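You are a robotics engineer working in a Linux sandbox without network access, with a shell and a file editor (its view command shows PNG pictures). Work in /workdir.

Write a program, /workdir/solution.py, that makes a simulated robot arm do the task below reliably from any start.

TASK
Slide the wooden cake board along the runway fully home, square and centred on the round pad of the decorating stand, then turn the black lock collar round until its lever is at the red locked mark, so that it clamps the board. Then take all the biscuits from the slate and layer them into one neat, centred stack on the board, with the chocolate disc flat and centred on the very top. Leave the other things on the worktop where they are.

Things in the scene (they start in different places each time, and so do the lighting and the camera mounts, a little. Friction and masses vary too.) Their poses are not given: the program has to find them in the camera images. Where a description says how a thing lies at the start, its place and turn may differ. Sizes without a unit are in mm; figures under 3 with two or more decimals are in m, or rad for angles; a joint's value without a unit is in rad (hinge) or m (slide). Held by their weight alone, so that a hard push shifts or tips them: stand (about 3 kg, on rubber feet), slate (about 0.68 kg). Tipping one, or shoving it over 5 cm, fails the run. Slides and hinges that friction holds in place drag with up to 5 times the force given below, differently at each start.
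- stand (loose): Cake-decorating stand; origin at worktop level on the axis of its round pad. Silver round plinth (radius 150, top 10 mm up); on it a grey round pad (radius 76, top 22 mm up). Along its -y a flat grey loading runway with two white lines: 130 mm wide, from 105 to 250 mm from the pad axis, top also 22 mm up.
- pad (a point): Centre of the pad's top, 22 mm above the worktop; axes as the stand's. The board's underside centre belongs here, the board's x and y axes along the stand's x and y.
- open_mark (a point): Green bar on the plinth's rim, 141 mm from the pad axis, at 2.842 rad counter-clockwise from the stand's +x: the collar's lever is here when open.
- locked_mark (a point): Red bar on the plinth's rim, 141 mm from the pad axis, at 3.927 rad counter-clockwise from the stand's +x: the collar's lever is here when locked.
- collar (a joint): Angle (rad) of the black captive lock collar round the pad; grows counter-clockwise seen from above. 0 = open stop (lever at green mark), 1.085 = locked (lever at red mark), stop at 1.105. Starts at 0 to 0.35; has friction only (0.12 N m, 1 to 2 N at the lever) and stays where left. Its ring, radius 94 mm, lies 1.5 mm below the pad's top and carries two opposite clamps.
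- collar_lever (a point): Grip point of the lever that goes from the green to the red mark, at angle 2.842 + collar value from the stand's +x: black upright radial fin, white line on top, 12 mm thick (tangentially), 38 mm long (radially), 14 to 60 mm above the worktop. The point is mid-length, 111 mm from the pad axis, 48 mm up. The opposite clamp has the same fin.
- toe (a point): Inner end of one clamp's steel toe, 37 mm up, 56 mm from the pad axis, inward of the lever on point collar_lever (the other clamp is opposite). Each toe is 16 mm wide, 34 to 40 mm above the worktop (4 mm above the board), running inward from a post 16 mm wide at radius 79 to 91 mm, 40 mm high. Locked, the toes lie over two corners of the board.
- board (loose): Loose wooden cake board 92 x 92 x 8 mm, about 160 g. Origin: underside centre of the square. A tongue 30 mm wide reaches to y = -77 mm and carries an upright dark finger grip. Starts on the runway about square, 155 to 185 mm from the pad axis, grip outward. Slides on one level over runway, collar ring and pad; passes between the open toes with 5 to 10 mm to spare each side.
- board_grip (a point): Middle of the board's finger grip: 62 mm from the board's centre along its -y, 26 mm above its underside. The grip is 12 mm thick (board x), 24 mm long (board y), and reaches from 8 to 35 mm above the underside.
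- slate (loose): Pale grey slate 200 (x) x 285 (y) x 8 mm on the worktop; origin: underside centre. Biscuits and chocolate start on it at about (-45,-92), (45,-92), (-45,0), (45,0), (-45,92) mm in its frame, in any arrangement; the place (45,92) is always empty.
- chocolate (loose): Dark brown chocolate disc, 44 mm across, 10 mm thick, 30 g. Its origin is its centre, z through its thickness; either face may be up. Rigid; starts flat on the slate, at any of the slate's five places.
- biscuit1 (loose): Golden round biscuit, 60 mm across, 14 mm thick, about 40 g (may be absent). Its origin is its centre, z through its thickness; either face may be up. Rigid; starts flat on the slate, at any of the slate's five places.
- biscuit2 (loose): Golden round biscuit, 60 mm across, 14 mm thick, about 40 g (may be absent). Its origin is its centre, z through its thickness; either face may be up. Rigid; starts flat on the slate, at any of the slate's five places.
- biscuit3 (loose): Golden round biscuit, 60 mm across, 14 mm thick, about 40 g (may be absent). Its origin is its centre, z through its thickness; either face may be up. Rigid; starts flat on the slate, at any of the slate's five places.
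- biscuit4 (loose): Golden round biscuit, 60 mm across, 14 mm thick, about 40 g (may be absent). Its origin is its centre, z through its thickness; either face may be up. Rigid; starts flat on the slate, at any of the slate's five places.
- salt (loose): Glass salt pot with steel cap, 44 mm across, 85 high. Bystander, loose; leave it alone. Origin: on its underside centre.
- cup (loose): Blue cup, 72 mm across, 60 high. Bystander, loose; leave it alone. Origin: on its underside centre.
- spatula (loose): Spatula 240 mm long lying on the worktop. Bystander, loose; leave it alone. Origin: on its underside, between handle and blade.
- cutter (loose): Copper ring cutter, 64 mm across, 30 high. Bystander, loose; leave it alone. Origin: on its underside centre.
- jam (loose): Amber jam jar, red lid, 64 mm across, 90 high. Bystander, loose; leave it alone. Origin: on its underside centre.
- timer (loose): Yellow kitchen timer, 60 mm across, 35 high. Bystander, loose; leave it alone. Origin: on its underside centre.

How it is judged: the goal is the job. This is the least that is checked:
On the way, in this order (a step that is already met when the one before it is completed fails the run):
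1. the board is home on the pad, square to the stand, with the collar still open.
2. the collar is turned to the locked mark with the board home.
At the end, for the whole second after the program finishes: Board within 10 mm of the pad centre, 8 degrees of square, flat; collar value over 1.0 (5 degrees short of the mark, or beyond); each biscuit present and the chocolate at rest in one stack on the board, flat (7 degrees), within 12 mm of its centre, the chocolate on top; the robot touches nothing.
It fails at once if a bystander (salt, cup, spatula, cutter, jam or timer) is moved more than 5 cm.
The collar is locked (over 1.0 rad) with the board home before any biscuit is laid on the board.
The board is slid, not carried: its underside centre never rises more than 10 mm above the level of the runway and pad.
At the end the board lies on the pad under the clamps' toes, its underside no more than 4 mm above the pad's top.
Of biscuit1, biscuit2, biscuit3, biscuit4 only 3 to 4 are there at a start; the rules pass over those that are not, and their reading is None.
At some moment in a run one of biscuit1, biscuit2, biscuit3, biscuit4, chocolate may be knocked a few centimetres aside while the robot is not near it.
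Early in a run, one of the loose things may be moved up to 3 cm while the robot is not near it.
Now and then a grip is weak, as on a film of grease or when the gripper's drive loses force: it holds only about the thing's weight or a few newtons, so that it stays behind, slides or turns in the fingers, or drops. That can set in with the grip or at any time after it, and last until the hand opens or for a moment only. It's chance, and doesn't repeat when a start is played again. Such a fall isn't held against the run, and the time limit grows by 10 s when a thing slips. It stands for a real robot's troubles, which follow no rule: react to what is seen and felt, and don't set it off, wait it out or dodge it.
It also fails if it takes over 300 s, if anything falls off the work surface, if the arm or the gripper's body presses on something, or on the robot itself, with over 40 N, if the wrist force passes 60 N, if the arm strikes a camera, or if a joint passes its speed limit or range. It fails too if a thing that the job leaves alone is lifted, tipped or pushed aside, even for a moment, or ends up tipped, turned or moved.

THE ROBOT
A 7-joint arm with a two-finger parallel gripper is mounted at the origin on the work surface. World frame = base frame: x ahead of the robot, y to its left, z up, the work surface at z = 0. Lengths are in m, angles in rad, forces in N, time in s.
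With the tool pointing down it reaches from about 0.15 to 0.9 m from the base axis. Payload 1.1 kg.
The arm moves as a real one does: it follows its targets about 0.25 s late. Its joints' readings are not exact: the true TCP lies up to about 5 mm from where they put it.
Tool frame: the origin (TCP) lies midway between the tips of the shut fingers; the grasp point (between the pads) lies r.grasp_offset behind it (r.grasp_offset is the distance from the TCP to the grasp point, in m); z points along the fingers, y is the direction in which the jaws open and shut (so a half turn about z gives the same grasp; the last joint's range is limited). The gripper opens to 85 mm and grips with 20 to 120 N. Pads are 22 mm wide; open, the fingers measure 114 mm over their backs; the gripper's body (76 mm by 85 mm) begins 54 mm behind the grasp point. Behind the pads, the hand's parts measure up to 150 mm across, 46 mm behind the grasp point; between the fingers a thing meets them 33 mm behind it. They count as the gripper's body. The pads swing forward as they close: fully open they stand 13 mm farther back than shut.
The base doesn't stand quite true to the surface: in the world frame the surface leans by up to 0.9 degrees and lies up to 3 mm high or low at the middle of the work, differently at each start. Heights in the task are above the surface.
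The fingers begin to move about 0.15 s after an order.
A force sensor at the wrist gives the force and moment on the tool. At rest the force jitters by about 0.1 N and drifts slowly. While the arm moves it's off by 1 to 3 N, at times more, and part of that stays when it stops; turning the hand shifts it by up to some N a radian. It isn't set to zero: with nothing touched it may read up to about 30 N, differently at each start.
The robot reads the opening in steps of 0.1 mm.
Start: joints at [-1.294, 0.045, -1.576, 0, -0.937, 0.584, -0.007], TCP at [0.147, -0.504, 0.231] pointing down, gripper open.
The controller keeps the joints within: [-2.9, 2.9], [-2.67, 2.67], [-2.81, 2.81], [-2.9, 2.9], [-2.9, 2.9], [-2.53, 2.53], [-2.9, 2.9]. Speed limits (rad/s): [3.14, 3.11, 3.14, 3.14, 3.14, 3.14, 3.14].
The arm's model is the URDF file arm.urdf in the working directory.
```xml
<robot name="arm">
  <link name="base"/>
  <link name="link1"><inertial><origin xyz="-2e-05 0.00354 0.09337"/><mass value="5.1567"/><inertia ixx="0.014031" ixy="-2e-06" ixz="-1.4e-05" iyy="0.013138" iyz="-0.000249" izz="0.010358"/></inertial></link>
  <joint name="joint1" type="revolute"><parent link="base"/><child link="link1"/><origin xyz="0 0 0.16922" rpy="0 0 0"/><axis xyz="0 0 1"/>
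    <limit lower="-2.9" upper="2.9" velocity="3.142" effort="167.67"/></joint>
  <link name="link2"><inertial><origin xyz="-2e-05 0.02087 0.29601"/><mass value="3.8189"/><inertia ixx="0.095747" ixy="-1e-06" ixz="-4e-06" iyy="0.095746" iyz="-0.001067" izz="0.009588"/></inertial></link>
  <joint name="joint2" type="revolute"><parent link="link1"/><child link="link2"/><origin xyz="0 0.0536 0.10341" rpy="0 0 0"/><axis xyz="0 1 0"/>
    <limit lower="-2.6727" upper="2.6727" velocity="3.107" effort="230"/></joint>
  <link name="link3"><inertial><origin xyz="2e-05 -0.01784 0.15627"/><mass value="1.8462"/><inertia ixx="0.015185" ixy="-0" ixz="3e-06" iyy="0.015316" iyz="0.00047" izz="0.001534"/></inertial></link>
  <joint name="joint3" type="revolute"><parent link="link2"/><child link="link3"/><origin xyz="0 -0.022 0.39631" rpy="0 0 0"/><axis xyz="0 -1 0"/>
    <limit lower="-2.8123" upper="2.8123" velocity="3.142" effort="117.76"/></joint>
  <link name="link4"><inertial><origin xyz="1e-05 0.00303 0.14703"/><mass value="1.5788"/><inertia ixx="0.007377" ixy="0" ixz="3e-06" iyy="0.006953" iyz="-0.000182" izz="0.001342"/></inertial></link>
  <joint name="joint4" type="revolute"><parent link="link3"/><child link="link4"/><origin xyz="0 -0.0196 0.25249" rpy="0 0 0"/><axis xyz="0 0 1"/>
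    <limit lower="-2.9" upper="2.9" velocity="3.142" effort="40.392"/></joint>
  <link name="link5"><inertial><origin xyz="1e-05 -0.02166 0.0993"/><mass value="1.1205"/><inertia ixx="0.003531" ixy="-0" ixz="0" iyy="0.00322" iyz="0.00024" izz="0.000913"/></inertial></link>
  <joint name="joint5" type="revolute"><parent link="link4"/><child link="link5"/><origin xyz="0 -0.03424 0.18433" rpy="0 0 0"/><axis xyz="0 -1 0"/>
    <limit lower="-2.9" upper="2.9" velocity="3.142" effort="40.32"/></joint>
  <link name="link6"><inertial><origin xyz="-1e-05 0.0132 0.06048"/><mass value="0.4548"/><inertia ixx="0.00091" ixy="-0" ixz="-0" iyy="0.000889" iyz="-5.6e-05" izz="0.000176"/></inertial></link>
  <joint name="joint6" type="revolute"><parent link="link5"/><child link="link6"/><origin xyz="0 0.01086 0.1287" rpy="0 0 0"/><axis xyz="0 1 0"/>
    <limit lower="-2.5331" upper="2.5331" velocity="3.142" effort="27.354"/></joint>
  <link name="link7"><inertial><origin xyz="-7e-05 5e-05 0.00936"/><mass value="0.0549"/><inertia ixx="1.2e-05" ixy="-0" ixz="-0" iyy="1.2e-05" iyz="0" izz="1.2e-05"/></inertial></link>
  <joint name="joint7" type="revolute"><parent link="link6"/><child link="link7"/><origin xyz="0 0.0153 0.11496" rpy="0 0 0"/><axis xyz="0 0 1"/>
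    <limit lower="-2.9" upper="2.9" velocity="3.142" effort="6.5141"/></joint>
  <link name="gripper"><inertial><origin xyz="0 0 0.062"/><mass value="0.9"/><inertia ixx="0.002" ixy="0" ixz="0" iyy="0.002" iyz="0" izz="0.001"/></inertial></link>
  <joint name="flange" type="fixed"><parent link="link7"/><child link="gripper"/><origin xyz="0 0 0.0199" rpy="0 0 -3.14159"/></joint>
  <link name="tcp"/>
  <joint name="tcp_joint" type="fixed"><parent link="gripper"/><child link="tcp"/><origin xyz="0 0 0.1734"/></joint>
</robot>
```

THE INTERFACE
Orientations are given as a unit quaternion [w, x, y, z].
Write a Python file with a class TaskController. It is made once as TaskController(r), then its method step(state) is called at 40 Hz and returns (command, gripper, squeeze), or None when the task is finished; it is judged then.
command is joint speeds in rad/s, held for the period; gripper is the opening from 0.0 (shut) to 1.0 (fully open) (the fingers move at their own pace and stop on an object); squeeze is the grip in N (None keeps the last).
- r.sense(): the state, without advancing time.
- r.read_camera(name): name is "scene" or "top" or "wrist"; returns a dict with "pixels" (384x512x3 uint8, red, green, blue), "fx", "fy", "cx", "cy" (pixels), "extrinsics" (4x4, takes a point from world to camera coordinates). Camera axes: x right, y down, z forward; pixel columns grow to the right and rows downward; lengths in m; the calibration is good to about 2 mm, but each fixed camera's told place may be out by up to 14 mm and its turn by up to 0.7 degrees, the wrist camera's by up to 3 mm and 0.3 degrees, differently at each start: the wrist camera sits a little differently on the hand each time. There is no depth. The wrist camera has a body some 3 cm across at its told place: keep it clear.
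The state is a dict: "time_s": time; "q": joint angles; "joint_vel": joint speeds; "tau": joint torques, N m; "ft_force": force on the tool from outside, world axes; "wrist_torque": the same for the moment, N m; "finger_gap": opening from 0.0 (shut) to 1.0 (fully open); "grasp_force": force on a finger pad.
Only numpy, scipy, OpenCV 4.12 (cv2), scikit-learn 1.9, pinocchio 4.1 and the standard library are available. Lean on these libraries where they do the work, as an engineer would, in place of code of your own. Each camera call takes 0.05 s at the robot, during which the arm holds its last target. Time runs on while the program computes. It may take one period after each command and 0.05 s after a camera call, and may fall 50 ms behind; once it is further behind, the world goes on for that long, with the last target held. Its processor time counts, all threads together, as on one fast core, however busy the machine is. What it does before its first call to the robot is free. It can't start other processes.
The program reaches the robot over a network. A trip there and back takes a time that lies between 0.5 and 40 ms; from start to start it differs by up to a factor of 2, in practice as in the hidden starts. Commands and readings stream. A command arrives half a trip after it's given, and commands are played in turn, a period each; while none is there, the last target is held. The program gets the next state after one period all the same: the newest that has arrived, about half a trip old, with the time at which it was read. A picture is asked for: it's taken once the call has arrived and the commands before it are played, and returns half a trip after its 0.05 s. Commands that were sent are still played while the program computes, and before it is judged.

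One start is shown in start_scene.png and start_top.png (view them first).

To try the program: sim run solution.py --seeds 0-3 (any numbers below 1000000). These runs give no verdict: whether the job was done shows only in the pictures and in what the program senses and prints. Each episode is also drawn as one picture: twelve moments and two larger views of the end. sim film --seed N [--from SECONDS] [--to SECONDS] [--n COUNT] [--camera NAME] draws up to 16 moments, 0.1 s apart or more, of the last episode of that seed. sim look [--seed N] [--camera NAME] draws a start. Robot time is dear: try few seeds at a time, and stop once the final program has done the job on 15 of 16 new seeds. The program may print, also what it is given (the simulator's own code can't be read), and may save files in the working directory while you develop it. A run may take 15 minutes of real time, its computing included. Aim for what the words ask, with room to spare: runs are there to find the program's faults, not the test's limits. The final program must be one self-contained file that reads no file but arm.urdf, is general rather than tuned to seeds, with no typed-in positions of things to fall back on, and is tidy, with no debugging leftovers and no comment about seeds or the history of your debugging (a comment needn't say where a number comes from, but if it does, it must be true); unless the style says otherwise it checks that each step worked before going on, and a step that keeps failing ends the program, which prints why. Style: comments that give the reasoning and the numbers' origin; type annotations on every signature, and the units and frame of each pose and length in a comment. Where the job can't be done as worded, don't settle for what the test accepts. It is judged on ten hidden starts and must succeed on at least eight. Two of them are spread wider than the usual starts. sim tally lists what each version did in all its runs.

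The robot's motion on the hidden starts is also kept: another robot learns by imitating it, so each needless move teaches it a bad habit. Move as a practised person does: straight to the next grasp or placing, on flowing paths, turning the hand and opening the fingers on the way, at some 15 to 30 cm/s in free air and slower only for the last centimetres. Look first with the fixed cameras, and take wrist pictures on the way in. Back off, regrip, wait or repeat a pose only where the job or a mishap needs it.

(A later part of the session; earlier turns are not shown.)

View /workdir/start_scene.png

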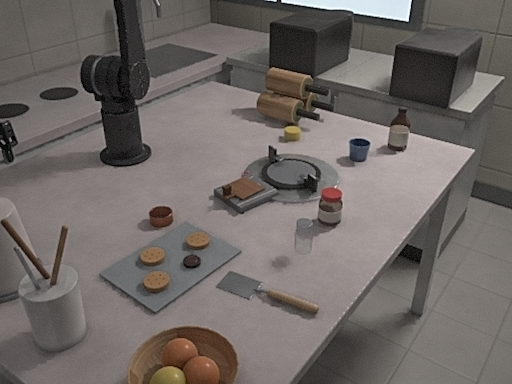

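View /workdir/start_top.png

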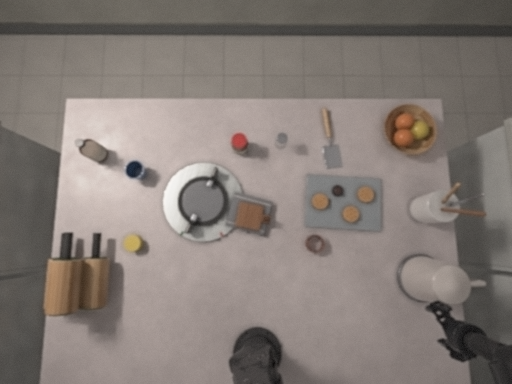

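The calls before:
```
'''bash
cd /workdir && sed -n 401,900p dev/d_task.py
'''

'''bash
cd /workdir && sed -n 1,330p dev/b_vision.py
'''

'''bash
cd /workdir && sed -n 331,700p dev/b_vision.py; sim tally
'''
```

```text
        raise Setback("the board does not follow the hand")

    def lever_grasp(self, collar: float) -> Array:
        """Hand pose for the lever at a collar value (rad): camera inward, 22 mm of fin between the pads."""
        angle = self.stand[3] + LEVER_OPEN + collar
        return np.append(self.stand[:3] + LEVER_RADIUS * heading(angle) + (LEVER_TOP - 0.022) * UP, angle - np.pi)

    def read_collar(self) -> bool:
        """Measure stand, board and collar with the wrist camera; whether the board is seen at home."""
        view = self.wrist_view()
        home = self.refit_stand(view) and self.board_is_home()
        collar = find_collar(view, self.stand)
        if collar is None:
            raise Setback("the wrist camera does not see the lever")
        self.collar = collar
        return home

    def collar_is_locked(self) -> bool:
        """Whether the lever points at the red mark, which is about 0.06 rad wide."""
        return abs(self.collar - COLLAR_LOCKED) < 0.035

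    def lock_collar(self) -> Steps:
        """One attempt at locking the collar; returns False, without turning it, if the board is not home."""
        hover = self.lever_grasp(self.collar)
        hover[2] = self.travel_level()
        self.travel(hover)
        self.opening = FIN_OPENING
        yield from self.until(lambda: np.linalg.norm((self.hand - hover)[:3]) < 0.018)
        if not self.read_collar():
            return False
        if self.collar_is_locked():
            return True
        start = self.lever_grasp(self.collar)
        if not (yield from self.descend(start)):
            raise Setback("the hand touched something on its way to the lever")
        free = self.force
        yield from self.grip(LEVER_THICKNESS, "lever")
        self.relax()
        sweep = COLLAR_LOCKED + COLLAR_SHORTFALL - self.collar
        self.path.curve(lambda share: self.lever_grasp(self.collar + share * sweep) - start,
                        RAMP + abs(sweep) / 0.9)

        end = self.path.clock + self.path.time_left + 0.5
        while not self.arrived(0.002) and self.path.clock < end:
            push, along = self.force - free, heading(self.hand[3] + np.pi / 2)
            across = push - along * (along @ push)  # The collar sets the radius and the height.
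            self.comply(across - np.clip(across, -4.0, 4.0))  # Less than this the joints' friction hides.
            if abs(along @ push) > 18.0:  # Clearly more than the 10 N that its friction can give.
                self.path.restart(self.hand)
                break
            yield
        self.collar = self.hand[3] + np.pi - self.stand[3] - LEVER_OPEN
        yield from self.leave(FIN_OPENING)
        yield from self.until(lambda: self.hand[2] > self.stand[2] + 0.085)
        self.read_collar()
        if not self.collar_is_locked():
            raise Setback("the lever is not at the red mark")
        return True

    def leave(self, opening: float) -> Steps:
        """Let go, look over the slate from above while the fingers open, and head for the next piece."""
        self.held, self.opening = None, opening
        yield
        yield from self.spot_loose(View(self.robot.read_camera("top"), np.zeros(3)))
        # The fingers answer sooner than the arm, so they are clear by the time it starts to rise.
        piece = self.next_piece()
        self.travel(self.over_stack(0.0, self.path.goal[3]) if piece is None else self.over_piece(piece))

    # ---- Choosing pieces and grasps ----

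    def strays(self) -> list[Piece]:
        """The loose pieces that lie on or against the stack."""
        return [piece for piece in self.loose if apart(piece.top, self.board) < 0.07]

    def biscuits_left(self) -> bool:
        """Whether a biscuit is missing from the stack, by the count or because one is seen elsewhere."""
        return self.layers < self.biscuits or any(piece.kind is BISCUIT for piece in self.loose)

    def next_piece(self) -> Piece | None:
        """What to pick next: strays from the top down, a dropped biscuit, the nearest one, the chocolate."""
        if self.strays():
            return max(self.strays(), key=lambda piece: piece.top[2])
        kind = BISCUIT if self.biscuits_left() else CHOCOLATE
        return min((piece for piece in self.loose if piece.kind is kind),
                   key=lambda piece: (not piece.disturbed, apart(piece.top, self.board)), default=None)

    def stack_yaw(self, source: Array) -> float:
        """Hand yaw (rad) for laying a piece brought from source (m, world), the camera leading.

        Between 50 and 105 degrees in the stand's frame the open fingers miss the locked clamps
        and the board's grip by over 15 mm.
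        """
        bearing = np.arctan2(*(self.board[:3] - source)[1::-1])
        if apart(source, self.board) < 0.15:  # Too short a way to have a direction worth turning for.
            bearing = self.path.goal[3]
        return self.stand[3] + float(np.clip(wrap(bearing - self.stand[3]), np.radians(50), np.radians(105)))

    def obstacles(self, piece: Piece) -> Array:
        """Points (m, world) on the upper edges of what the fingers must miss to grip a piece."""
        lever = self.stand + [0, 0, 0, LEVER_OPEN + self.collar]
        clamps = [[side * x, y, 0.040 if x < 0.092 else LEVER_TOP]
                  for side in (-1, 1) for x in np.arange(0.056, 0.131, 0.008) for y in (-0.008, 0.008)]
        grip = [[x, GRIP_Y + y, GRIP_TOP] for x in (-0.006, 0.006) for y in (-0.012, 0, 0.012)]
        runway = edges(box(0.065, 0.0, (-0.250, -0.105)), PAD_TOP, 0, GREY, 0.008)[:, :3]
        # The piece itself may be among the clutter, if the top camera did not recognise it.
        clutter = self.clutter[np.linalg.norm(self.clutter[:, :2] - piece.top[:2], axis=1) > piece.kind.radius + 0.01]
        parts = [placed(clamps, lever), placed(grip, self.board), placed(runway, self.stand),
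                 placed(BOARD_OUTLINE[:, :3], self.board),
                 rim_points(self.stand[:3] + RING_TOP * UP, RING_RADIUS, 72), clutter + 0.01 * UP]
        if self.layers:
            parts.append(rim_points(np.append(self.board[:2], self.stack_top), BISCUIT.radius))
        parts += [rim_points(other.top, other.kind.radius) for other in self.loose if other is not piece]
        points = np.vstack(parts)
        near = np.linalg.norm(points[:, :2] - piece.top[:2], axis=1) < 0.1
        return points[near & (points[:, 2] > piece.centre[2] - piece.kind.thickness / 2 + 0.003)]

    def piece_grasp(self, piece: Piece, usual: float) -> Array:
        """Hand pose for a piece, turned from the usual yaw (rad) no more than clearance and tilt need."""
        yaws = usual + np.radians(np.arange(-90, 91, 5))
        ahead, jaws = heading(yaws), heading(yaws + np.pi / 2)
        offsets = self.obstacles(piece) - piece.centre
        # Something 3 cm above the piece's centre would meet the links, which are wider than the fingers.
        tall = offsets[:, 2:] > 0.03
        backs = np.where(tall, 0.075, piece.kind.radius + PIECE_MARGIN + FINGER_THICKNESS)
        clearance = np.hypot(np.maximum(np.abs(offsets @ ahead.T) - np.where(tall, 0.019, PAD_HALF_WIDTH), 0),
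                             np.maximum(np.abs(offsets @ jaws.T) - backs, 0)).min(0, initial=0.012)
        # Clearance counts up to 12 mm, and 1 mm of it is worth 0.15 rad. A leaning piece is taken
        # across its level diameter; apparent tilts under 0.1 rad are noise.
        slope = np.maximum(np.abs(jaws @ piece.normal) - 0.1, 0)
        cost = np.abs(yaws - usual) - 150 * clearance + 8 * slope + 2.0 * (clearance < 0.002)
        # Of two turns that are as good, prefer the one that juts less beyond the slate, among other things.
        cost += 0.6 * np.minimum(np.abs(jaws @ (piece.top - self.slate)) / 0.1, 1.0) * self.on_slate(piece)
        # The last joint takes up the angle between the arm's bearing and the hand's yaw.
        cost[np.abs(yaws - np.arctan2(piece.top[1], piece.top[0])) > 2.75] = np.inf
        height = TIP_CLEARANCE + TIP_REACH - tip_setback(2 * piece.kind.radius) - piece.kind.thickness / 2
        return np.append(piece.centre + height * UP, yaws[cost.argmin()])

    def travel_level(self) -> float:
        """World z (m) at which the fingertips and a held piece clear everything, the stack included."""
        return max(self.stand[2] + TRAVEL_HEIGHT, self.stack_top + 0.05)

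    def over_piece(self, piece: Piece) -> Array:
        """Hand pose above a piece, turned for the grasp."""
        pose = self.piece_grasp(piece, self.stack_yaw(piece.top))
        pose[2] = max(self.travel_level(), piece.top[2] + 0.06)
        return pose

    def over_stack(self, short: float, yaw: float) -> Array:
        """Hand pose above the stack, `short` (m) before it, at a yaw (rad)."""
        return np.array([*(self.board[:3] - short * heading(yaw))[:2], self.travel_level(), yaw])

    # ---- Stacking ----

    def stack_next(self) -> Steps:
        """One attempt at adding a piece to the stack; returns whether the stack is finished."""
        if not self.board_is_home():  # The toes stand clear above it, so it slides even when locked.
            yield from self.slide_board()
        if self.next_piece() is None:
            yield from self.search()
        piece = yield from self.pick(self.next_piece())
        yield from self.lay(piece)
        return piece.kind is CHOCOLATE

    def note(self, pieces: list[Piece]) -> None:
        """Take pieces measured by the wrist camera in place of the loose ones that they must be."""
        self.loose = pieces + [old for old in self.loose if all(
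            new.kind is not old.kind or (new.kind is BISCUIT and apart(new.top, old.top) > 0.035)
            for new in pieces)]

    def align_top_view(self, pieces: list[Piece]) -> None:
        """Correct what the top camera gave by how far off it was for pieces now measured from close by."""
        rough = [old for old in self.loose if not (old.exact or old.disturbed)]
        errors = [(new.top - old.top) * [1, 1, 0] for new in pieces for old in rough
                  if new.kind is old.kind and apart(new.top, old.top) < 0.045]
        # One piece may have been knocked, so the least error counts, and a lone one only if it is small.
        error = min(errors, key=np.linalg.norm, default=np.zeros(3))
        if len(errors) > 1 or np.linalg.norm(error) < 0.02:
            self.top_error, self.clutter = self.top_error + error, self.clutter + error
            for old in rough:
                old.top = old.top + error

    def in_stack(self, piece: Piece) -> bool:
        """Whether a piece lies flat and centred at the height of a layer."""
        above = piece.top[2] - piece.kind.thickness - self.board[2] - BOARD_THICKNESS
        return (apart(piece.top, self.board) < NEAT and piece.tilt < 1.5 * FLAT
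                and abs(wrap(above, BISCUIT.thickness)) < 0.0045)

    def slate_top(self, point: Array) -> float | None:
        """World z (m) of the slate at a point, from the places where biscuits lay on it, if any yet."""
        if not self.vacated:
            return None
        middle = np.mean(self.vacated, axis=0)
        offsets = np.array(self.vacated) - middle
        # A plane through those places, kept level in any direction that they do not span.
        slope = np.linalg.solve(offsets[:, :2].T @ offsets[:, :2] + 0.04 ** 2 * np.eye(2),
                                offsets[:, :2].T @ offsets[:, 2])
        return float(middle[2] + slope @ (point - middle)[:2])

    def on_slate(self, piece: Piece) -> bool:
        """Whether a piece lies flat and at the slate's height, to within half the slate's thickness."""
        level = self.slate_top(piece.top)
        return (piece.tilt < FLAT and apart(piece.top, self.slate) < SLATE_SPAN
                and (level is None or abs(piece.top[2] - piece.kind.thickness - level) < 0.0045))

    def look_for_chocolate(self, view: View, near: Array) -> Piece | None:
        """The chocolate about a point (m, world) in a wrist view; on the stand it may lie at any height."""
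        rises = np.arange(0.02, 0.1, 0.02) if apart(near, self.stand) < 0.15 else [0.018]
        # Lowest first: a model that is too small finds the rim, one that is too large the shadow.
        found = (find_chocolate(view, np.append(near[:2], self.stand[2] + rise), 0.11) for rise in rises)
        piece = next(filter(None, found), None)
        if piece is not None and self.vacated and self.on_slate(piece):
            # Its size gives its height to 3 mm or so; the biscuits gave the slate's to 1 mm.
            top = np.append(piece.top[:2], self.slate_top(piece.top) + CHOCOLATE.thickness)
            piece = replace(fit_piece(view, Piece(CHOCOLATE, top, UP), 1e-4) or piece, exact=True)
        return piece

    def measure(self, view: View, guess: Piece, thorough: bool) -> Piece | None:
        """The piece of the guess's kind that lies nearest to it in a wrist view, if any.

        A thorough look reaches farther, and also takes a biscuit whose pricks do not all show.
        """
        found = [piece for piece in pricked_biscuits(view) if not self.in_stack(piece)]
        if guess.kind is CHOCOLATE or any(p.kind is CHOCOLATE and apart(p.top, guess.top) < 0.15 for p in self.loose):
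            found += filter(None, [self.look_for_chocolate(view, guess.top)])
        if thorough and guess.kind is BISCUIT:
            for rough in spot_biscuits(Plan(view, guess.top, 0.15, 0.003)):
                if all(apart(rough.top, p.top) > 0.03 for p in found) and apart(rough.top, self.board) > 0.03:
                    found += filter(None, [fit_piece(view, rough)])
        # Nothing can lie below the worktop or above the finished stack.
        found = [piece for piece in found if -0.005 < piece.top[2] - self.stand[2] < 0.11]
        self.align_top_view(found)
        self.note(found)
        reach = 0.15 if thorough else 0.09
        piece = min((p for p in found if p.kind is guess.kind and apart(p.top, guess.top) < reach),
                    key=lambda p: apart(p.top, guess.top), default=None)
        if piece is None:
            return None
        # If another piece rests on it, that one has to go first.
        return max((p for p in found if apart(p.top, piece.top) < p.kind.radius + piece.kind.radius - 0.003),
                   key=lambda p: p.top[2])

    def pick(self, guess: Piece) -> Steps:
        """Go to a piece, measuring it on the way in, and grip it; returns it as measured."""
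        hover = self.over_piece(guess)
        piece = None
        if not guess.disturbed:
            self.travel(hover)
            self.opening = 2 * (guess.kind.radius + PIECE_MARGIN)
            yield from self.until(lambda: np.linalg.norm((self.hand - hover)[:3]) < 0.045)
            piece = self.measure(self.wrist_view(), guess, False)
        if piece is None:  # Look from higher up and from rest, with the fingers out of the way.
            self.travel(hover + [0, 0, 0.04, 0])
            self.opening = MAX_OPENING
            yield from self.settle()
            piece = self.measure(self.wrist_view(), guess, True)
        self.loose = [other for other in self.loose if other is not guess]
        if piece is None:
            if not guess.disturbed:
                self.phantoms.append(guess.top - self.top_error)
            raise Setback(f"no {guess.kind.name} lies where it was expected")
        piece.disturbed = True  # Until it is safely gripped, a failure may shift it.
        yield from self.reach_for(piece, hover[3])
        yield from self.grip(2 * piece.kind.radius, piece.kind.name)
        self.held = piece.kind
        self.loose.remove(piece)
        if piece.exact and self.on_slate(piece):
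            self.vacated.append(piece.top - piece.kind.thickness * UP)
            if piece.kind is BISCUIT:  # This corrects the count if the first look missed one.
                self.biscuits = min(max(self.biscuits, self.layers + 1), BISCUIT_COUNT[1])
        return piece

    def reach_for(self, piece: Piece, yaw: float) -> Steps:
        """Lower the open fingers round a piece, at a hand yaw near this one (rad)."""
        self.opening = 2 * (piece.kind.radius + PIECE_MARGIN)
        grasp = self.piece_grasp(piece, yaw)
        creep = 0.0 if piece.exact and self.on_slate(piece) else CREEP
        # With its height in doubt, feel for the ground; but not by the stack, where there may be none.
        deeper = 0.0 if piece.exact or apart(piece.top, self.board) < 0.1 else 0.018
        if (yield from self.descend(grasp - [0, 0, deeper, 0], creep + deeper)):
            return
        # Rise by what the pads will swing forward, and grip if they still reach the piece's side.
        rise = tip_setback(self.opening) - tip_setback(2 * piece.kind.radius) + 0.001
        if self.path.goal[2] + rise - grasp[2] > piece.kind.thickness / 2:
            tips = [[0, side * (self.opening / 2 + FINGER_THICKNESS / 2), 0.02] for side in (-1, 1)]
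            self.clutter = np.vstack([self.clutter, placed(tips, grasp)])
            raise Setback(f"a finger landed on something beside the {piece.kind.name}")
        self.path.shift([0, 0, rise, 0], 0.3)
        yield from self.until(lambda: self.arrived(0.001), 0.7)

    def lose_piece(self) -> None:
        """Stop after the held piece has gone, and note that it must lie about here."""
        kind, self.held, self.opening = self.held, None, MAX_OPENING
        self.path.brake()
        self.loose.append(Piece(kind, np.append(self.hand[:2], self.stand[2] + PAD_TOP), UP, disturbed=True))
        raise Setback(f"the {kind.name} slipped out of the fingers")

    def read_stack(self, view: View, biscuits: list[Piece]) -> bool:
        """Count the stack by the height of its top and note strays; whether it is free to build on.

        biscuits are those seen in the wrist view, other than one in the hand.
        """
        if not self.refit_stand(view):
            return False
        board_top = self.board[2] + BOARD_THICKNESS
        top = next((piece for piece in biscuits if self.in_stack(piece)), None)
        strays = [piece for piece in biscuits if piece is not top and apart(piece.top, self.board) < 0.15]
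        self.note(strays)
        over = [piece for piece in strays if apart(piece.top, self.board) < 2 * BISCUIT.radius]
        if top is not None:
            self.layers, self.stack_top = round((top.top[2] - board_top) / BISCUIT.thickness), top.top[2]
            self.loose = [piece for piece in self.loose
                          if piece.kind is CHOCOLATE or apart(piece.top, self.board) > 0.035]
            return all(p.top[2] + BISCUIT.radius * np.sin(p.tilt) < self.stack_top + 0.002 for p in over)
        if over:  # At most the layers under the highest stray can be neat; they are seen once it is off.
            under = round((max(p.top[2] for p in over) - board_top) / BISCUIT.thickness) - 1
            self.layers = max(min(self.layers, under), 0)
        self.stack_top = board_top + self.layers * BISCUIT.thickness
        return not over and self.layers == 0

    def held_piece(self, view: View, gripped: Piece, biscuits: list[Piece]) -> Piece | None:
        """The piece in the fingers in a wrist view, expected where it was gripped (tool frame)."""
        expected = view.tool[:3, :3] @ gripped.top + view.tool[:3, 3]
        if gripped.kind is BISCUIT:
            return next((p for p in biscuits if np.linalg.norm(p.top - expected) < 0.022), None)
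        # Its rim runs into the black fingers, and its middle is too small to give a height.
        return fit_piece(view, Piece(CHOCOLATE, expected, UP), 0.0003, [BOSS_OUTLINE])

    def lay(self, piece: Piece) -> Steps:
        """Carry the gripped piece to the stack, check both on the way in, lay it, and check again."""
        tool = self.path.tool(self.state["q"])
        # From here on the piece's top and normal are in the tool frame. The jaws have centred it.
        gripped = Piece(piece.kind, (piece.top - tool[:3, 3]) @ tool[:3, :3] * [1, 0, 1], piece.normal @ tool[:3, :3])
        yaw = self.stack_yaw(piece.top)
        on_the_way = apart(piece.top, self.board) > 0.15
        if on_the_way:
            self.travel(self.over_stack(0.0, yaw))
            # The network's delay can let the hand go on by up to 11 mm before the picture is taken.
            yield from self.until(lambda: apart(self.hand, self.board) < STACK_VIEW + 0.008)
        for passing in (True, False) if on_the_way else (False,):
            if not passing:
                self.travel(self.over_stack(STACK_VIEW, yaw) + [0, 0, 0.03, 0])
                yield from self.settle()
            view = self.wrist_view()
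            biscuits = pricked_biscuits(view)
            seen = self.held_piece(view, gripped, biscuits)
            if seen is not None:
                gripped = Piece(piece.kind, (seen.top - view.tool[:3, 3]) @ view.tool[:3, :3],
                                seen.normal @ view.tool[:3, :3])
            view.hide(rim_points(view.tool[:3, :3] @ gripped.top + view.tool[:3, 3], piece.kind.radius + 0.003))
            ready = self.read_stack(view, [other for other in biscuits if other is not seen])
            if ready or any(apart(stray.top, self.board) > 1.5 * NEAT for stray in self.strays()):
                break  # Only a doubtful picture is worth a second one from rest.
        careful = seen is None or seen.tilt > FLAT
        if not ready or not self.board_is_home() or (piece.kind is CHOCOLATE and self.biscuits_left()):
            yield from self.put_aside(gripped)
            raise Setback("the stack or its board was disturbed and has to be put right first")

        yield from self.set_down(gripped, np.append(self.board[:2], self.stack_top), yaw, careful)
        laid = Piece(piece.kind, np.append(self.board[:2], self.stack_top + piece.kind.thickness), UP)
        if piece.kind is CHOCOLATE:
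            yield from self.release(2 * (piece.kind.radius + PIECE_MARGIN))
            self.path.shift([0, 0, 0.07, 0], 0.7)
            yield from self.settle()
            view = self.wrist_view()
            self.refit_stand(view)
            seen = find_chocolate(view, laid.top, 0.04)
            if seen is None or apart(seen.top, self.board) > NEAT or abs(seen.top[2] - laid.top[2]) > 0.007:
                self.loose = [replace(seen or laid, disturbed=True)]
                raise Setback("the chocolate is not centred on the stack")
            return
        self.layers, self.stack_top = self.layers + 1, laid.top[2]
        layers = self.layers
        yield from self.leave(2 * (piece.kind.radius + PIECE_MARGIN))
        yield from self.until(lambda: apart(self.hand, self.board) > 0.015 or self.arrived())
        view = self.wrist_view()
        if not self.read_stack(view, pricked_biscuits(view)) or self.layers < layers:
            yield from self.inspect_stack()
            if self.layers < layers:
                raise Setback("the biscuit does not lie neatly on the stack")

    def set_down(self, gripped: Piece, place: Array, yaw: float, careful: bool) -> Steps:
        """Lower the held piece (tool frame) until it is just on a place (m, world), at a hand yaw (rad)."""
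        flip = np.array([1.0, -1.0, -1.0])  # Tool frame to the hand's level frame.
        piece = Piece(gripped.kind, gripped.top * flip, gripped.normal * flip)
        # A piece that has turned in the fingers meets the place with its rim, and then falls flat.
        below = piece.kind.thickness / 2 + (piece.kind.radius * np.sin(piece.tilt) if piece.tilt > FLAT else 0.0)
        goal = place + (below - DESCENT_SHORTFALL) * UP - turned(piece.centre, yaw)
        yield from self.descend(np.append(goal, yaw), CREEP if careful else 0.0, 0.002)

    def put_aside(self, gripped: Piece) -> Steps:
        """Put the held piece (tool frame) down at a free place that a piece was taken from."""
        place = next((place for place in reversed(self.vacated)
                      if all(apart(place, other.top) > 0.065 for other in self.loose)), None)
        if place is None:
            raise GiveUp("there is no free place to put a piece aside")
        piece = Piece(gripped.kind, place + gripped.kind.thickness * UP, UP)
        hover = self.over_piece(piece)
        self.travel(hover)
        yield from self.until(lambda: apart(self.hand, hover) < 0.045)
        yield from self.set_down(gripped, place, hover[3], True)
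        yield from self.release(2 * (piece.kind.radius + PIECE_MARGIN))
        self.loose.append(piece)
        yield from self.inspect_stack()

    def inspect_stack(self) -> Steps:
        """Look at the stack with an empty hand, from rest and high enough to see 10 cm all round it."""
        self.travel(self.over_stack(-0.01, self.stand[3] + np.radians(75)) + [0, 0, 0.06, 0])
        yield from self.until(lambda: self.hand[2] > self.stack_top + 0.03)
        self.opening = MAX_OPENING
        yield from self.settle()
        view = self.wrist_view()
        biscuits = pricked_biscuits(view)
        ready = self.read_stack(view, biscuits)
        self.note(list(filter(None, [self.look_for_chocolate(view, self.board)])))
        if not ready and not self.refit_stand(view):
            raise Setback("the wrist camera does not see the board")
        if not ready and all(apart(piece.top, self.board) > 0.05 for piece in self.strays()):
            # No stack is seen and nothing could be hiding one, so the board is bare.
            self.layers, self.stack_top = 0, self.board[2] + BOARD_THICKNESS

    def search(self) -> Steps:
        """Look for a missing piece: from the stack, then from the slate, as the arm hides its own side."""
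        yield from self.inspect_stack()
        for place in (None, *self.vacated[-1:]):
            if place is not None:
                self.travel(np.array([*place[:2], self.travel_level(), self.path.goal[3]]))
                yield from self.settle()
            yield from self.spot_loose(View(self.robot.read_camera("top"), np.zeros(3)), True)
            if self.next_piece() is not None:
                return
        self.phantoms = []
        raise Setback("a piece is missing")
```

```text
# =========================================== Pictures ===========================================

GREY, WARM = 0, 1  # Channels of a View.
EDGE_STEP = np.array([2.5, 0.007])  # Least slope per pixel that counts as an edge, by channel.


class View:
    """A picture with its calibration, and which of its pixels the hand leaves free."""

    def __init__(self, shot: dict, shift: Array) -> None:
        """shift corrects the camera's told place (m, camera frame)."""
        self.rgb = np.asarray(shot["pixels"]).astype(np.float32)
        red, green, blue = cv2.split(self.rgb)
        # Warmth tells wood and biscuit from all the greys and, being a ratio, ignores shadows.
        self.channels = ((red + green + blue) / 3, cv2.blur(red - blue, (3, 3)) / cv2.blur(red + blue + 10, (3, 3)))
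        self.free = np.ones(red.shape, np.float32)
        self.intrinsics = np.array([[shot["fx"], 0, shot["cx"]], [0, shot["fy"], shot["cy"]], [0, 0, 1]])
        extrinsics = np.asarray(shot["extrinsics"])
        self.rotation = extrinsics[:3, :3]  # World to camera.
        self.origin = self.rotation.T @ (shift - extrinsics[:3, 3])  # m, world
        self.tool = np.eye(4)  # Tool to world when a wrist picture was taken.

    def project(self, points: Array) -> Array:
        """Pixels (..., 2) of world points (..., 3)."""
        rays = (points - self.origin) @ (self.intrinsics @ self.rotation).T
        return rays[..., :2] / np.maximum(rays[..., 2:], 1e-3)

    @staticmethod
    def sample(image: Array, pixels: Array) -> Array:
        """Interpolated values at a 2-D array of pixels; zero outside the picture."""
        return cv2.remap(image, pixels.astype(np.float32), None, cv2.INTER_LINEAR)

    def sees(self, pixels: Array) -> Array:
        """Whether each of a 2-D array of pixels is in the picture and not hidden."""
        return self.sample(self.free, pixels) > 0.99

    def hide(self, points: Array) -> None:
        """Mark what lies behind the convex hull of world points (n, 3) as hidden."""
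        hull = cv2.convexHull(np.round(self.project(points)).astype(np.int32))
        cv2.fillConvexPoly(self.free, hull, 0.0)

    def hide_hand(self, opening: float) -> None:
        """Mark the fingers, at this opening (m), and their links as hidden."""
        half, tip = opening / 2, -tip_setback(opening)
        # Boxes in the tool frame (m): half-width in x, range of y, range of z.
        boxes = ((0.012, (half - 0.001, half + 0.010), (tip + 0.001, tip - 0.040)),
                 (0.013, (half, half + 0.016), (tip - 0.016, tip - 0.075)),
                 (0.0105, (half, half + 0.050), (tip - 0.043, tip - 0.075)))
        for side in (-1, 1):
            for width, ys, zs in boxes:
                corners = np.array([[x, side * y, z] for x in (-width, width) for y in ys for z in zs])
                self.hide(corners @ self.tool[:3, :3].T + self.tool[:3, 3])


class Plan:
    """A view resampled onto a level rectangle, so that things have their true size and shape."""

    def __init__(self, view: View, centre: Array, half: Any, cell: float) -> None:
        """centre (m, world) also sets the height; half is the reach in x and y, and cell the grid (m)."""
        self.view, self.cell = view, cell
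        x, y = np.meshgrid(*(middle + np.arange(-side, side, cell)
                             for middle, side in zip(centre, np.broadcast_to(half, 2))))
        self.points = np.dstack([x, y, np.full_like(x, centre[2])])  # m, world
        self.pixels = view.project(self.points)
        self.seen = view.sees(self.pixels).astype(np.float32)
        self.light = np.log(view.sample(view.channels[GREY], self.pixels) + 5)
        self.warm = view.sample(view.channels[WARM], self.pixels)
        self.warm -= np.median(view.channels[WARM][::8, ::8])  # The light's tint: most of any view is grey.

    def band(self, image: Array, inner: float, outer: float, least: float = 0.6) -> Array:
        """Mean over an annulus (radii in m) about every cell; NaN if under `least` of it is seen."""
        size = int(outer / self.cell) + 1
        radius = np.hypot(*np.mgrid[-size:size + 1, -size:size + 1]) * self.cell
        kernel = ((radius >= inner) & (radius < outer)).astype(np.float32)
        total, share = (cv2.filter2D(layer, -1, kernel / kernel.sum(), borderType=cv2.BORDER_CONSTANT)
                        for layer in (image * self.seen, self.seen))
        return np.where(share > least, total / np.maximum(share, least), np.nan)

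    def peaks(self, score: Array, least: float, spacing: float, most: int = 16) -> list[Array]:
        """World points (m) where the score peaks above `least`, best first, `spacing` (m) apart."""
        score = np.nan_to_num(score, nan=least).astype(np.float32)
        found: list[Array] = []
        while len(found) < most and score.max() > least + 1e-6:
            row, column = np.unravel_index(score.argmax(), score.shape)
            found.append(self.points[row, column])
            cv2.circle(score, (int(column), int(row)), int(spacing / self.cell), least, -1)
        return found

    def value(self, image: Array, point: Array) -> float:
        """An image's value in the cell at a world point (m)."""
        column, row = np.round((point - self.points[0, 0])[:2] / self.cell).astype(int)
        return float(image[row, column])


# ========================================= Outline fits =========================================

# An outline has a row for each edge point, in the object's frame (m):
#   0:3 the point, 3:6 the outward normal, 6 the height of the wall below it, 7 the channel,
#   8 whether that channel rises (+1) or falls (-1) going outward.
# Where a wall faces the camera, the visible edge is its foot; a wall of NaN height is left out then.

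def outline(points: Array, normals: Array, wall: float, channel: int, rise: int) -> Array:
    """Outline rows for points and normals (n, 3)."""
    return np.hstack([points, np.broadcast_to(normals, points.shape),
                      np.tile([wall, channel, rise], (len(points), 1))])


def circle(radius: float, z: float, wall: float, channel: int, rise: int, count: int) -> Array:
    """Outline of a level circle about the origin (m)."""
    normals = heading(np.linspace(0, 2 * np.pi, count, endpoint=False))
    return outline(radius * normals + z * UP, normals, wall, channel, rise)


def edges(corners: list, z: float, wall: float, channel: int, spacing: float) -> Array:
    """Outline of a level chain of (x, y) corners (m) that runs anticlockwise round a bright thing."""
    rows = []
    for start, end in zip(corners, corners[1:]):
        start, end = np.array([*start, z]), np.array([*end, z])
        length = np.linalg.norm(end - start)
        along = (end - start) / length
        margin = min(0.002, 0.4 * length)  # Corners are blurred, so the points stop short of them.
        steps = np.linspace(margin, length - margin, max(3, int(length / spacing)))
        rows.append(outline(start + np.outer(steps, along), np.cross(along, UP), wall, channel, -1))
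    return np.vstack(rows)


def box(half_width: float, x: float, ys: tuple[float, float]) -> list:
    """Corners (m), anticlockwise and closed, of a strip that runs along y at x."""
    left, right = x - half_width, x + half_width
    return [(right, ys[0]), (right, ys[1]), (left, ys[1]), (left, ys[0]), (right, ys[0])]


STAND_OUTLINE = np.vstack(  # Origin at worktop level on the pad's axis.
    [circle(PAD_RADIUS, PAD_TOP, 0, GREY, -1, 90), circle(RING_RADIUS, RING_TOP, np.nan, GREY, 1, 90)]
    + [edges(box(LINE_WIDTH / 2, x, LINE_Y), PAD_TOP, 0, GREY, 0.006) for x in (-LINE_X, LINE_X)])
BOARD_OUTLINE = edges(  # Origin at the centre of the square's underside.
    [(TONGUE_HALF, TONGUE_END), (TONGUE_HALF, -BOARD_HALF), (BOARD_HALF, -BOARD_HALF),
     (BOARD_HALF, BOARD_HALF), (-BOARD_HALF, BOARD_HALF), (-BOARD_HALF, -BOARD_HALF),
     (-TONGUE_HALF, -BOARD_HALF), (-TONGUE_HALF, TONGUE_END), (TONGUE_HALF, TONGUE_END)],
    BOARD_THICKNESS, BOARD_THICKNESS, WARM, 0.002)
# A piece's outlines, best first, with their origin at the centre of its upper face. The rims are
# rounded, so they show 0.2 and 0.75 mm inside the stated sizes, as measured in pictures. The
# chocolate's middle is noisy in dim light, and serves where its rim is lost on a dark ground.
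BOSS_OUTLINE = circle(BOSS_RADIUS, 0, 0, WARM, -1, 48)
PIECE_OUTLINES = {
    BISCUIT: [circle(BISCUIT.radius - 0.0002, 0, BISCUIT.thickness - 0.001, WARM, -1, 60)],
    CHOCOLATE: [circle(CHOCOLATE.radius - 0.00075, 0, CHOCOLATE.thickness - 0.001, GREY, 1, 48), BOSS_OUTLINE]}


def edge_offsets(view: View, pixels: Array, normals: Array, channel: Array, rise: Array,
                 reach: int) -> tuple[Array, Array]:
    """Distance (px) along each normal to the strongest edge within reach, NaN if there is none.

    Also returns which of the points can be seen at all.
    """
    steps = np.arange(-reach - 2, reach + 3)
    grid = pixels[:, None] + steps[:, None] * normals[:, None]
    across = normals[:, None, ::-1] * [1, -1]
    profile = np.where(channel[:, None] == GREY, *(
        sum(view.sample(image, grid + side * across) for side in (-1, 0, 1)) / 3 for image in view.channels))
    seen = view.sees(grid)
    slope = (profile[:, 2:] - profile[:, :-2]) / 2 * rise[:, None] * (seen[:, 2:] & seen[:, :-2])
    rows, best = np.arange(len(pixels)), slope[:, 1:-1].argmax(1) + 1
    before, peak, after = (slope[rows, best + k] for k in (-1, 0, 1))
    offset = steps[best + 1] + 0.5 * (before - after) / np.minimum(before - 2 * peak + after, -1e-9)
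    found = (peak > EDGE_STEP[channel]) & (peak >= np.maximum(before, after))
    visible = seen[:, reach - 1:reach + 6].all(1)
    return np.where(found & visible, offset, np.nan), visible


def fit_outline(view: View, model: Array, guess: Array, spread: Any, reach: int = 12,
                share: float = 0.4) -> Array | None:
    """The object pose near the guess at which the model lies on the picture's edges, or None.

    spread says how far each of x, y, z (m) and yaw (rad) may well be out, and holds what the
    picture leaves open. reach is the first search width (px), and share the part of the visible
    outline that must be found.
    """
    pose, spread = np.array(guess, float), np.asarray(spread)
    for width in (reach, max(reach // 2, 3), 3):
        normals = turned(model[:, 3:6], pose[3])
        facing = np.sum(normals * (view.origin - placed(model[:, :3], pose)), 1) > 0
        points = model[:, :3] - np.outer(np.where(facing, model[:, 6], 0), UP)
        keep = np.isfinite(points[:, 2])
        points, normals, rows = points[keep], normals[keep], model[keep]
        world = placed(points, pose)
        pixels = view.project(world)
        along = view.project(world + 1e-3 * np.cross(UP, normals)) - pixels
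        outward = along[:, ::-1] * [-1, 1] / np.linalg.norm(along, axis=1, keepdims=True)
        offset, visible = edge_offsets(view, pixels, outward, rows[:, 7].astype(int), rows[:, 8], width)
        found = np.isfinite(offset)
        if found.sum() < 12:
            return None
        points, outward = points[found], outward[found]
        goals = pixels[found] + offset[found, None] * outward

        def misses(trial: Array) -> Array:
            """Edge misses (px), then the distance from the guess in spreads."""
            miss = np.sum((view.project(placed(points, trial)) - goals) * outward, 1)
            # A Cauchy loss discounts stray edges. It is applied here so that it spares the guess.
            scale = width / 4
            miss = np.sign(miss) * scale * np.sqrt(np.log1p((miss / scale) ** 2))
            return np.concatenate([miss, 0.5 * (trial - guess) / spread])

        result = least_squares(misses, pose, x_scale=[1, 1, 1, 15], ftol=1e-3, max_nfev=10)
        pose = result.x
    agreeing = np.sum(np.abs(result.fun[:-4]) < 0.85)  # A miss of 1.2 px, after the loss.
    return pose if agreeing >= max(12, share * visible.sum()) else None


def mount_shift(view: View) -> Array | None:
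    """Error of the wrist camera's told place (m, camera frame), from the fully open fingertips."""
    x, y, z = OPEN_TIP
    rows = []
    for side in (-1, 1):  # The end of each finger, and the inner edge of its tip (tool frame).
        rows.append(outline(np.linspace([x, side * (y + 0.0015), z], [x, side * (y + 0.0055), z], 8),
                            np.array([1.0, 0, 0]), 0, GREY, 1))
        rows.append(outline(np.linspace([x - 0.004, side * y, z], [x - 0.015, side * y, z], 12),
                            np.array([0.0, -side, 0]), 0, GREY, 1))
    model = np.vstack(rows)
    model[:, :3] = model[:, :3] @ view.tool[:3, :3].T
    model[:, 3:6] = model[:, 3:6] @ view.tool[:3, :3].T
    told = np.append(view.tool[:3, 3], 0.0)
    # The ends are short, so the inner edges must be in place before the ends can be found.
    pose = told
    for _ in range(2):
        pose = fit_outline(view, model, pose, [0.005, 0.005, 0.005, 1e-3], 14)
        if pose is None:
            return None
    shift = view.rotation @ (told - pose)[:3]
    return shift if np.linalg.norm(shift) < 0.007 else None  # Twice the stated error is a misfit.


# ===================================== Stand, board and collar =====================================

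def spot_pad(plan: Plan) -> Array | None:
    """Rough pad centre (m, world): the middle of a dark ring with lighter things on both sides."""
    pad, ring, plinth = (plan.band(plan.light, inner, outer)
                         for inner, outer in ((0.062, 0.074), (0.078, 0.092), (0.097, 0.109)))
    return next(iter(plan.peaks(np.minimum(pad, plinth) - ring, 0.2, 0.0, 1)), None)


def spot_board(view: View, near: Array, within: float) -> Array | None:
    """Rough origin (m, world) of the board: the warmest patch of its size `within` (m) of a point."""
    plan = Plan(view, near + BOARD_THICKNESS * UP, within + 0.06, 0.003)
    warmth = plan.band(plan.warm, 0, BOARD_HALF)
    warmth[np.linalg.norm(plan.points - near, axis=2) > within] = np.nan
    return next((point - BOARD_THICKNESS * UP for point in plan.peaks(warmth, 0.1, 0.0, 1)), None)


def best_pose(view: View, channel: int, inside: Array, beside: list[Array], poses: Array) -> tuple[Array, float]:
    """Of the object poses (k, 4), the one at which a pattern stands out most, and by how much.

    The pattern is a set of points (m, object frame) that are higher in the channel than each set
    of points beside them. Contrast is capped, so that a few glints cannot outvote a long line.
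    """
    cos, sin = np.cos(poses[:, 3:]), np.sin(poses[:, 3:])
    grids = [view.project(np.dstack([cos * x - sin * y, sin * x + cos * y, 0 * cos + z]) + poses[:, None, :3])
             for x, y, z in (points.T for points in [inside, *beside])]
    seen = view.sees(grids[0])
    values = [view.sample(view.channels[channel], grid) for grid in grids]
    contrast = np.min([values[0] - other for other in values[1:]], 0) / EDGE_STEP[channel]
    score = np.sum(np.clip(contrast, 0, 12) * seen, 1) / np.maximum(seen.sum(1), len(inside) / 2)
    return poses[score.argmax()], float(score.max())


def turns_of(pose: Array, turns: Array) -> Array:
    """The pose turned about its own origin by each of the angles (rad)."""
    return pose + np.outer(turns, [0, 0, 0, 1])


def shifts_of(pose: Array, across: Any, along: Any) -> Array:
    """The pose shifted by every pair of distances (m) along its own x and y, the least shifted first."""
    shifts = np.array([[x, y, 0.0] for x in across for y in along])
    shifts = shifts[np.argsort(np.linalg.norm(shifts, axis=1))]
    return np.column_stack([placed(shifts, pose), np.full(len(shifts), pose[3])])


def find_board(view: View, guesses: Array, doubt: float) -> Array | None:
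    """Board pose, fitted from the best of the guessed poses (k, 4). Its height is known to `doubt` (m)."""
    points, normals = BOARD_OUTLINE[:, :3], BOARD_OUTLINE[:, 3:6]
    pose, _ = best_pose(view, WARM, points - 0.003 * normals, [points + 0.003 * normals], guesses)
    return fit_outline(view, BOARD_OUTLINE, pose, [0.005, 0.005, doubt, 0.05], 14)


def track_stand(view: View, known: Array) -> Array | None:
    """Stand pose near a known one; if it is not there, its ring is searched for 4.5 cm around."""
    spread = [0.005, 0.005, 0.003, 0.01]
    pose = fit_outline(view, STAND_OUTLINE, known, spread, 10)
    if pose is not None:
        return pose
    pad, ring, plinth = (rim_points(PAD_TOP * UP, radius, 30) for radius in (0.072, 0.085, 0.099))
    steps = np.arange(-0.045, 0.046, 0.003)
    pose, _ = best_pose(view, GREY, np.vstack([pad, plinth]), [np.vstack([ring, ring])],
                        shifts_of(known, steps, steps))
    pose, contrast = best_pose(view, GREY, *line_points(0.004), turns_of(pose, np.arange(-0.2, 0.2, 0.008)))
    return fit_outline(view, STAND_OUTLINE, np.append(pose[:3], pose[3] if contrast > 3 else known[3]), spread, 10)


def line_points(step: float) -> tuple[Array, list[Array]]:
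    """Points on the runway's lines every `step` (m), and 4 mm to either side of them (stand frame)."""
    on = np.array([[x, y, PAD_TOP] for x in (-LINE_X, LINE_X) for y in np.arange(*LINE_Y, step)])
    return on, [on - [0.004, 0, 0], on + [0.004, 0, 0]]


def find_stand(view: View, board: Array) -> Array | None:
    """Stand pose in a wrist view, from the white lines of the runway on which the board lies.

    The lines are used because glare can turn the black ring as light as the pad in a slanted view.
    """
    # Try the stand's yaw and the board's place across the runway, then the place along it.
    across, yaw = (grid.ravel() for grid in np.meshgrid(np.arange(-0.036, 0.036, 0.0015),
                                                        board[3] + np.arange(-0.4, 0.4, 0.016)))
    offsets = heading(yaw) * across[:, None] + heading(yaw + np.pi / 2) * np.mean(LINE_Y)
    pose, _ = best_pose(view, GREY, *line_points(0.012), np.column_stack([board[:3] - PAD_TOP * UP - offsets, yaw]))
    pose, contrast = best_pose(view, GREY, *line_points(0.002),
                               shifts_of(pose, (-0.001, 0, 0.001), np.arange(-0.07, 0.05, 0.002)))
    return fit_outline(view, STAND_OUTLINE, pose, [0.005, 0.005, 0.01, 0.02], 8) if contrast > 2 else None


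def spot_collar(view: View, stand: Array) -> float:
    """Rough collar value (rad) in the top view, where the two fins are dark streaks on the plinth."""
    fins = np.array([[side * x, 0, 0.045] for side in (-1, 1) for x in np.arange(0.098, 0.128, 0.003)])
    aside = np.array([0.0, 0.018, 0.0])
    pose, _ = best_pose(view, GREY, np.vstack([fins - aside, fins + aside]), [np.vstack([fins, fins])],
                        turns_of(stand, LEVER_OPEN + np.arange(0, 0.36, 0.02)))
    return float(pose[3] - stand[3] - LEVER_OPEN)


def find_collar(view: View, stand: Array) -> float | None:
```

```text
    """Collar value (rad) in a wrist view, from the white line on top of either black fin."""
    lines = np.array([[side * x, y, LEVER_TOP] for side in (-1, 1) for y in (-0.0015, 0.0015)
                      for x in np.arange(0.099, 0.124, 0.002)])
    flanks = [lines * [1, 0, 1] + [0, y, 0] for y in (-0.0042, 0.0042)]
    pose, contrast = best_pose(view, GREY, lines, flanks, turns_of(stand, LEVER_OPEN + np.arange(-0.1, 1.2, 0.004)))
    return float(pose[3] - stand[3] - LEVER_OPEN) if contrast > 5 else None


# ============================================ Pieces ============================================

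def spot_biscuits(plan: Plan) -> list[Piece]:
    """Golden discs of a biscuit's size on something grey, taken to lie flat at the plan's height."""
    rgb = plan.view.sample(plan.view.rgb, plan.pixels)
    rgb /= np.median(rgb[plan.seen > 0][::16], axis=0)  # Most of the plan is grey worktop.
    red, green, blue = cv2.split(cv2.blur(rgb, (round(0.036 / plan.cell),) * 2))
    # In sample top views green lay 0.41 to 0.54 of the way from blue to red in a biscuit, over 0.7
    # in the yellow timer, and near 0 in the jam's lid.
    hue = (green - blue) / np.maximum(red - blue, 1e-3)
    around = plan.band(plan.warm, 0.034, 0.042, 0.3)  # Warm round the board's corners and the fruit.
    warmth = np.minimum(plan.band(plan.warm, 0, 0.012), plan.band(plan.warm, 0.018, 0.027)) - around
    # Both are judged only at the peaks, where disc and surroundings do not mix.
    return [Piece(BISCUIT, point, UP) for point in plan.peaks(warmth, 0.065, 0.05, 24)
            if 0.3 < plan.value(hue, point) < 0.66 and plan.value(around, point) < 0.07]


def spot_chocolates(plan: Plan) -> list[Piece]:
    """Dark brown discs of the chocolate's size at the plan's height, the likeliest first."""
    darkness = plan.band(plan.light, 0.026, 0.034) - np.maximum(
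        plan.band(plan.light, 0, 0.010), plan.band(plan.light, 0.010, 0.020))
    brown = plan.band(plan.warm, 0, 0.012)
    return [Piece(CHOCOLATE, point, UP) for point in plan.peaks(darkness, 0.25, 0.04, 24)
            if 0.01 < plan.value(brown, point) < 0.11]


def fit_piece(view: View, guess: Piece, doubt: float = 0.015, models: list[Array] | None = None) -> Piece | None:
    """A flat piece fitted in a wrist view. Its size gives its height, known beforehand to `doubt` (m)."""
    for model in models or PIECE_OUTLINES[guess.kind]:
        # The search is kept to 4 px, which is short of the edge of the piece's own shadow.
        pose = fit_outline(view, model, np.append(guess.top, 0.0), [0.01, 0.01, doubt, 0.01], 4, 0.55)
        if pose is not None and abs(pose[2] - guess.top[2]) < 0.025:
            return Piece(guess.kind, pose[:3], UP)
    return None


def find_chocolate(view: View, near: Array, half: float) -> Piece | None:
    """The chocolate in a wrist view, within `half` (m) of a world point and at about its height."""
    plan = Plan(view, near, half + 0.03, 0.0025)
    # It is warmer than the greys, less warm than wood or biscuit, and darker than the worktop.
    brown = ((plan.warm > 0.02) & (plan.warm < 0.21) & (plan.light < np.log(120))).astype(np.float32)
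    score = plan.band(brown, 0, 0.022) - plan.band(brown, 0.023, 0.031, 0.3)
    for point in plan.peaks(score, 0.4, 0.03, 2):
        piece = fit_piece(view, Piece(CHOCOLATE, point, UP))
        if piece is not None:
            return piece
    return None


def prick_ring(pricks: Array, middle: Array) -> Array | None:
    """The six pricks (px) round a middle one in clockwise order, of which one may be NaN, or None."""
    spokes = pricks - middle
    spokes = spokes[np.argsort(np.hypot(*spokes.T))[1:8]]
    for a in spokes[:3]:
        for b in spokes[(spokes @ a > 0) & (spokes @ [-a[1], a[0]] > 0.5 * a @ a)]:
            # From any direction, two neighbouring spokes of a regular hexagon give the other four.
            misses = np.linalg.norm(np.array([a, b, b - a, -a, -b, a - b])[:, None] - spokes, axis=2)
            there = misses.min(1) < 0.17 * np.hypot(*a)
            if there.sum() >= 5:
                return np.where(there[:, None], middle + spokes[misses.argmin(1)], np.nan)
    return None


def biscuit_at(view: View, middle: Array, ring: Array) -> Piece | None:
    """The biscuit whose middle prick and ring of pricks lie at these pixels, if they fit one."""
    pattern = np.vstack([np.zeros(3), PRICK_RADIUS * heading(-np.arange(6) * np.pi / 3)])
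    pixels = np.vstack([middle, ring])
    there = np.isfinite(pixels[:, 0])
    _, turns, places, errors = cv2.solvePnPGeneric(pattern[there], pixels[there], view.intrinsics, None,
                                                   flags=cv2.SOLVEPNP_IPPE)
    options = [(Piece(BISCUIT, view.origin + view.rotation.T @ place.ravel(),
                      view.rotation.T @ cv2.Rodrigues(turn)[0][:, 2], exact=True), error)
               for turn, place, error in zip(turns, places, np.ravel(errors)) if error < 0.7]
    # A flat pattern allows two mirrored tilts: in doubt the flatter one is taken.
    return min(options, key=lambda o: (o[1] / 0.15) ** 2 + (o[0].tilt / 0.3) ** 2)[0] if options else None


def pricked_biscuits(view: View) -> list[Piece]:
    """Every biscuit that shows six or seven of its pricks in a wrist view, with its height and tilt.

    Unlike the outline, the pricks show just as well on wood or on another biscuit. Both faces have them.
    """
    red = cv2.GaussianBlur(view.rgb[..., 0], (0, 0), 1.3)
    depth = 1 - red / (cv2.medianBlur(red.astype(np.uint8), 25) + 0.5)  # A median keeps shadows' edges.
    golden = cv2.blur(view.channels[WARM], (5, 5)) > 0.13
    biscuits: list[Piece] = []
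    # Sharp pricks are up to 13 px across and a quarter darker than the face. In dim light the
    # exposure is long, and motion draws them out into faint streaks: hence the second pass.
    for least, longest, slimmest in ((0.13, 17, 2), (0.05, 40, 6)):
        _, _, boxes, centres = cv2.connectedComponentsWithStats(((depth > least) & golden).astype(np.uint8))
        short, long = np.sort(boxes[:, 2:4], axis=1).T
        pricks = centres[(boxes[:, 4] > np.maximum(8, 0.35 * short * long)) & (short >= 3)
                         & (long < np.minimum(longest, slimmest * short))]
        for middle in pricks if len(pricks) >= 6 else []:
            ring = prick_ring(pricks, middle)
            biscuit = None if ring is None else biscuit_at(view, middle, ring)
            if biscuit is not None and all(np.hypot(*(view.project(other.top) - middle)) > 15 for other in biscuits):
                biscuits.append(biscuit)
    return biscuits


version 1, dev/probe0.py: 1 runs, on seeds 0; peak wrist force 0 N, highest fall 0 mm, largest shift of a thing to be left alone 0 mm
version 2, dev/probe1.py: 2 runs, on seeds 1-2; peak wrist force 24 N, highest fall 0 mm, largest shift of a thing to be left alone 0 mm
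version 3, dev/logged.py: 1 runs, on seeds 2; peak wrist force 21 N, highest fall 0 mm, largest shift of a thing to be left alone 0 mm
version 4, dev/logged.py: 1 runs, on seeds 2; peak wrist force 17 N, highest fall 0 mm, largest shift of a thing to be left alone 0 mm
version 5, dev/logged.py: 4 runs, on seeds 0-3; peak wrist force 19 N, highest fall 4 mm, largest shift of a thing to be left alone 0 mm
version 6, dev/under.py: 1 runs, on seeds 2; peak wrist force 16 N, highest fall 0 mm, largest shift of a thing to be left alone 0 mm
version 7, dev/under.py: 1 runs, on seeds 2; peak wrist force 16 N, highest fall 0 mm, largest shift of a thing to be left alone 0 mm
version 8, dev/under.py: 1 runs, on seeds 2; peak wrist force 16 N, highest fall 0 mm, largest shift of a thing to be left alone 0 mm
version 9, dev/logged.py: 4 runs, on seeds 4-7; peak wrist force 21 N, highest fall 1 mm, largest shift of a thing to be left alone 0 mm
version 10, dev/injected.py: 4 runs, on seeds 10-13; peak wrist force 22 N, highest fall 92 mm, largest shift of a thing to be left alone 0 mm
version 11, dev/injected.py: 4 runs, on seeds 11-12,14-15; peak wrist force 28 N, highest fall 95 mm, largest shift of a thing to be left alone 1 mm
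The program as it stands hasn't run.
```

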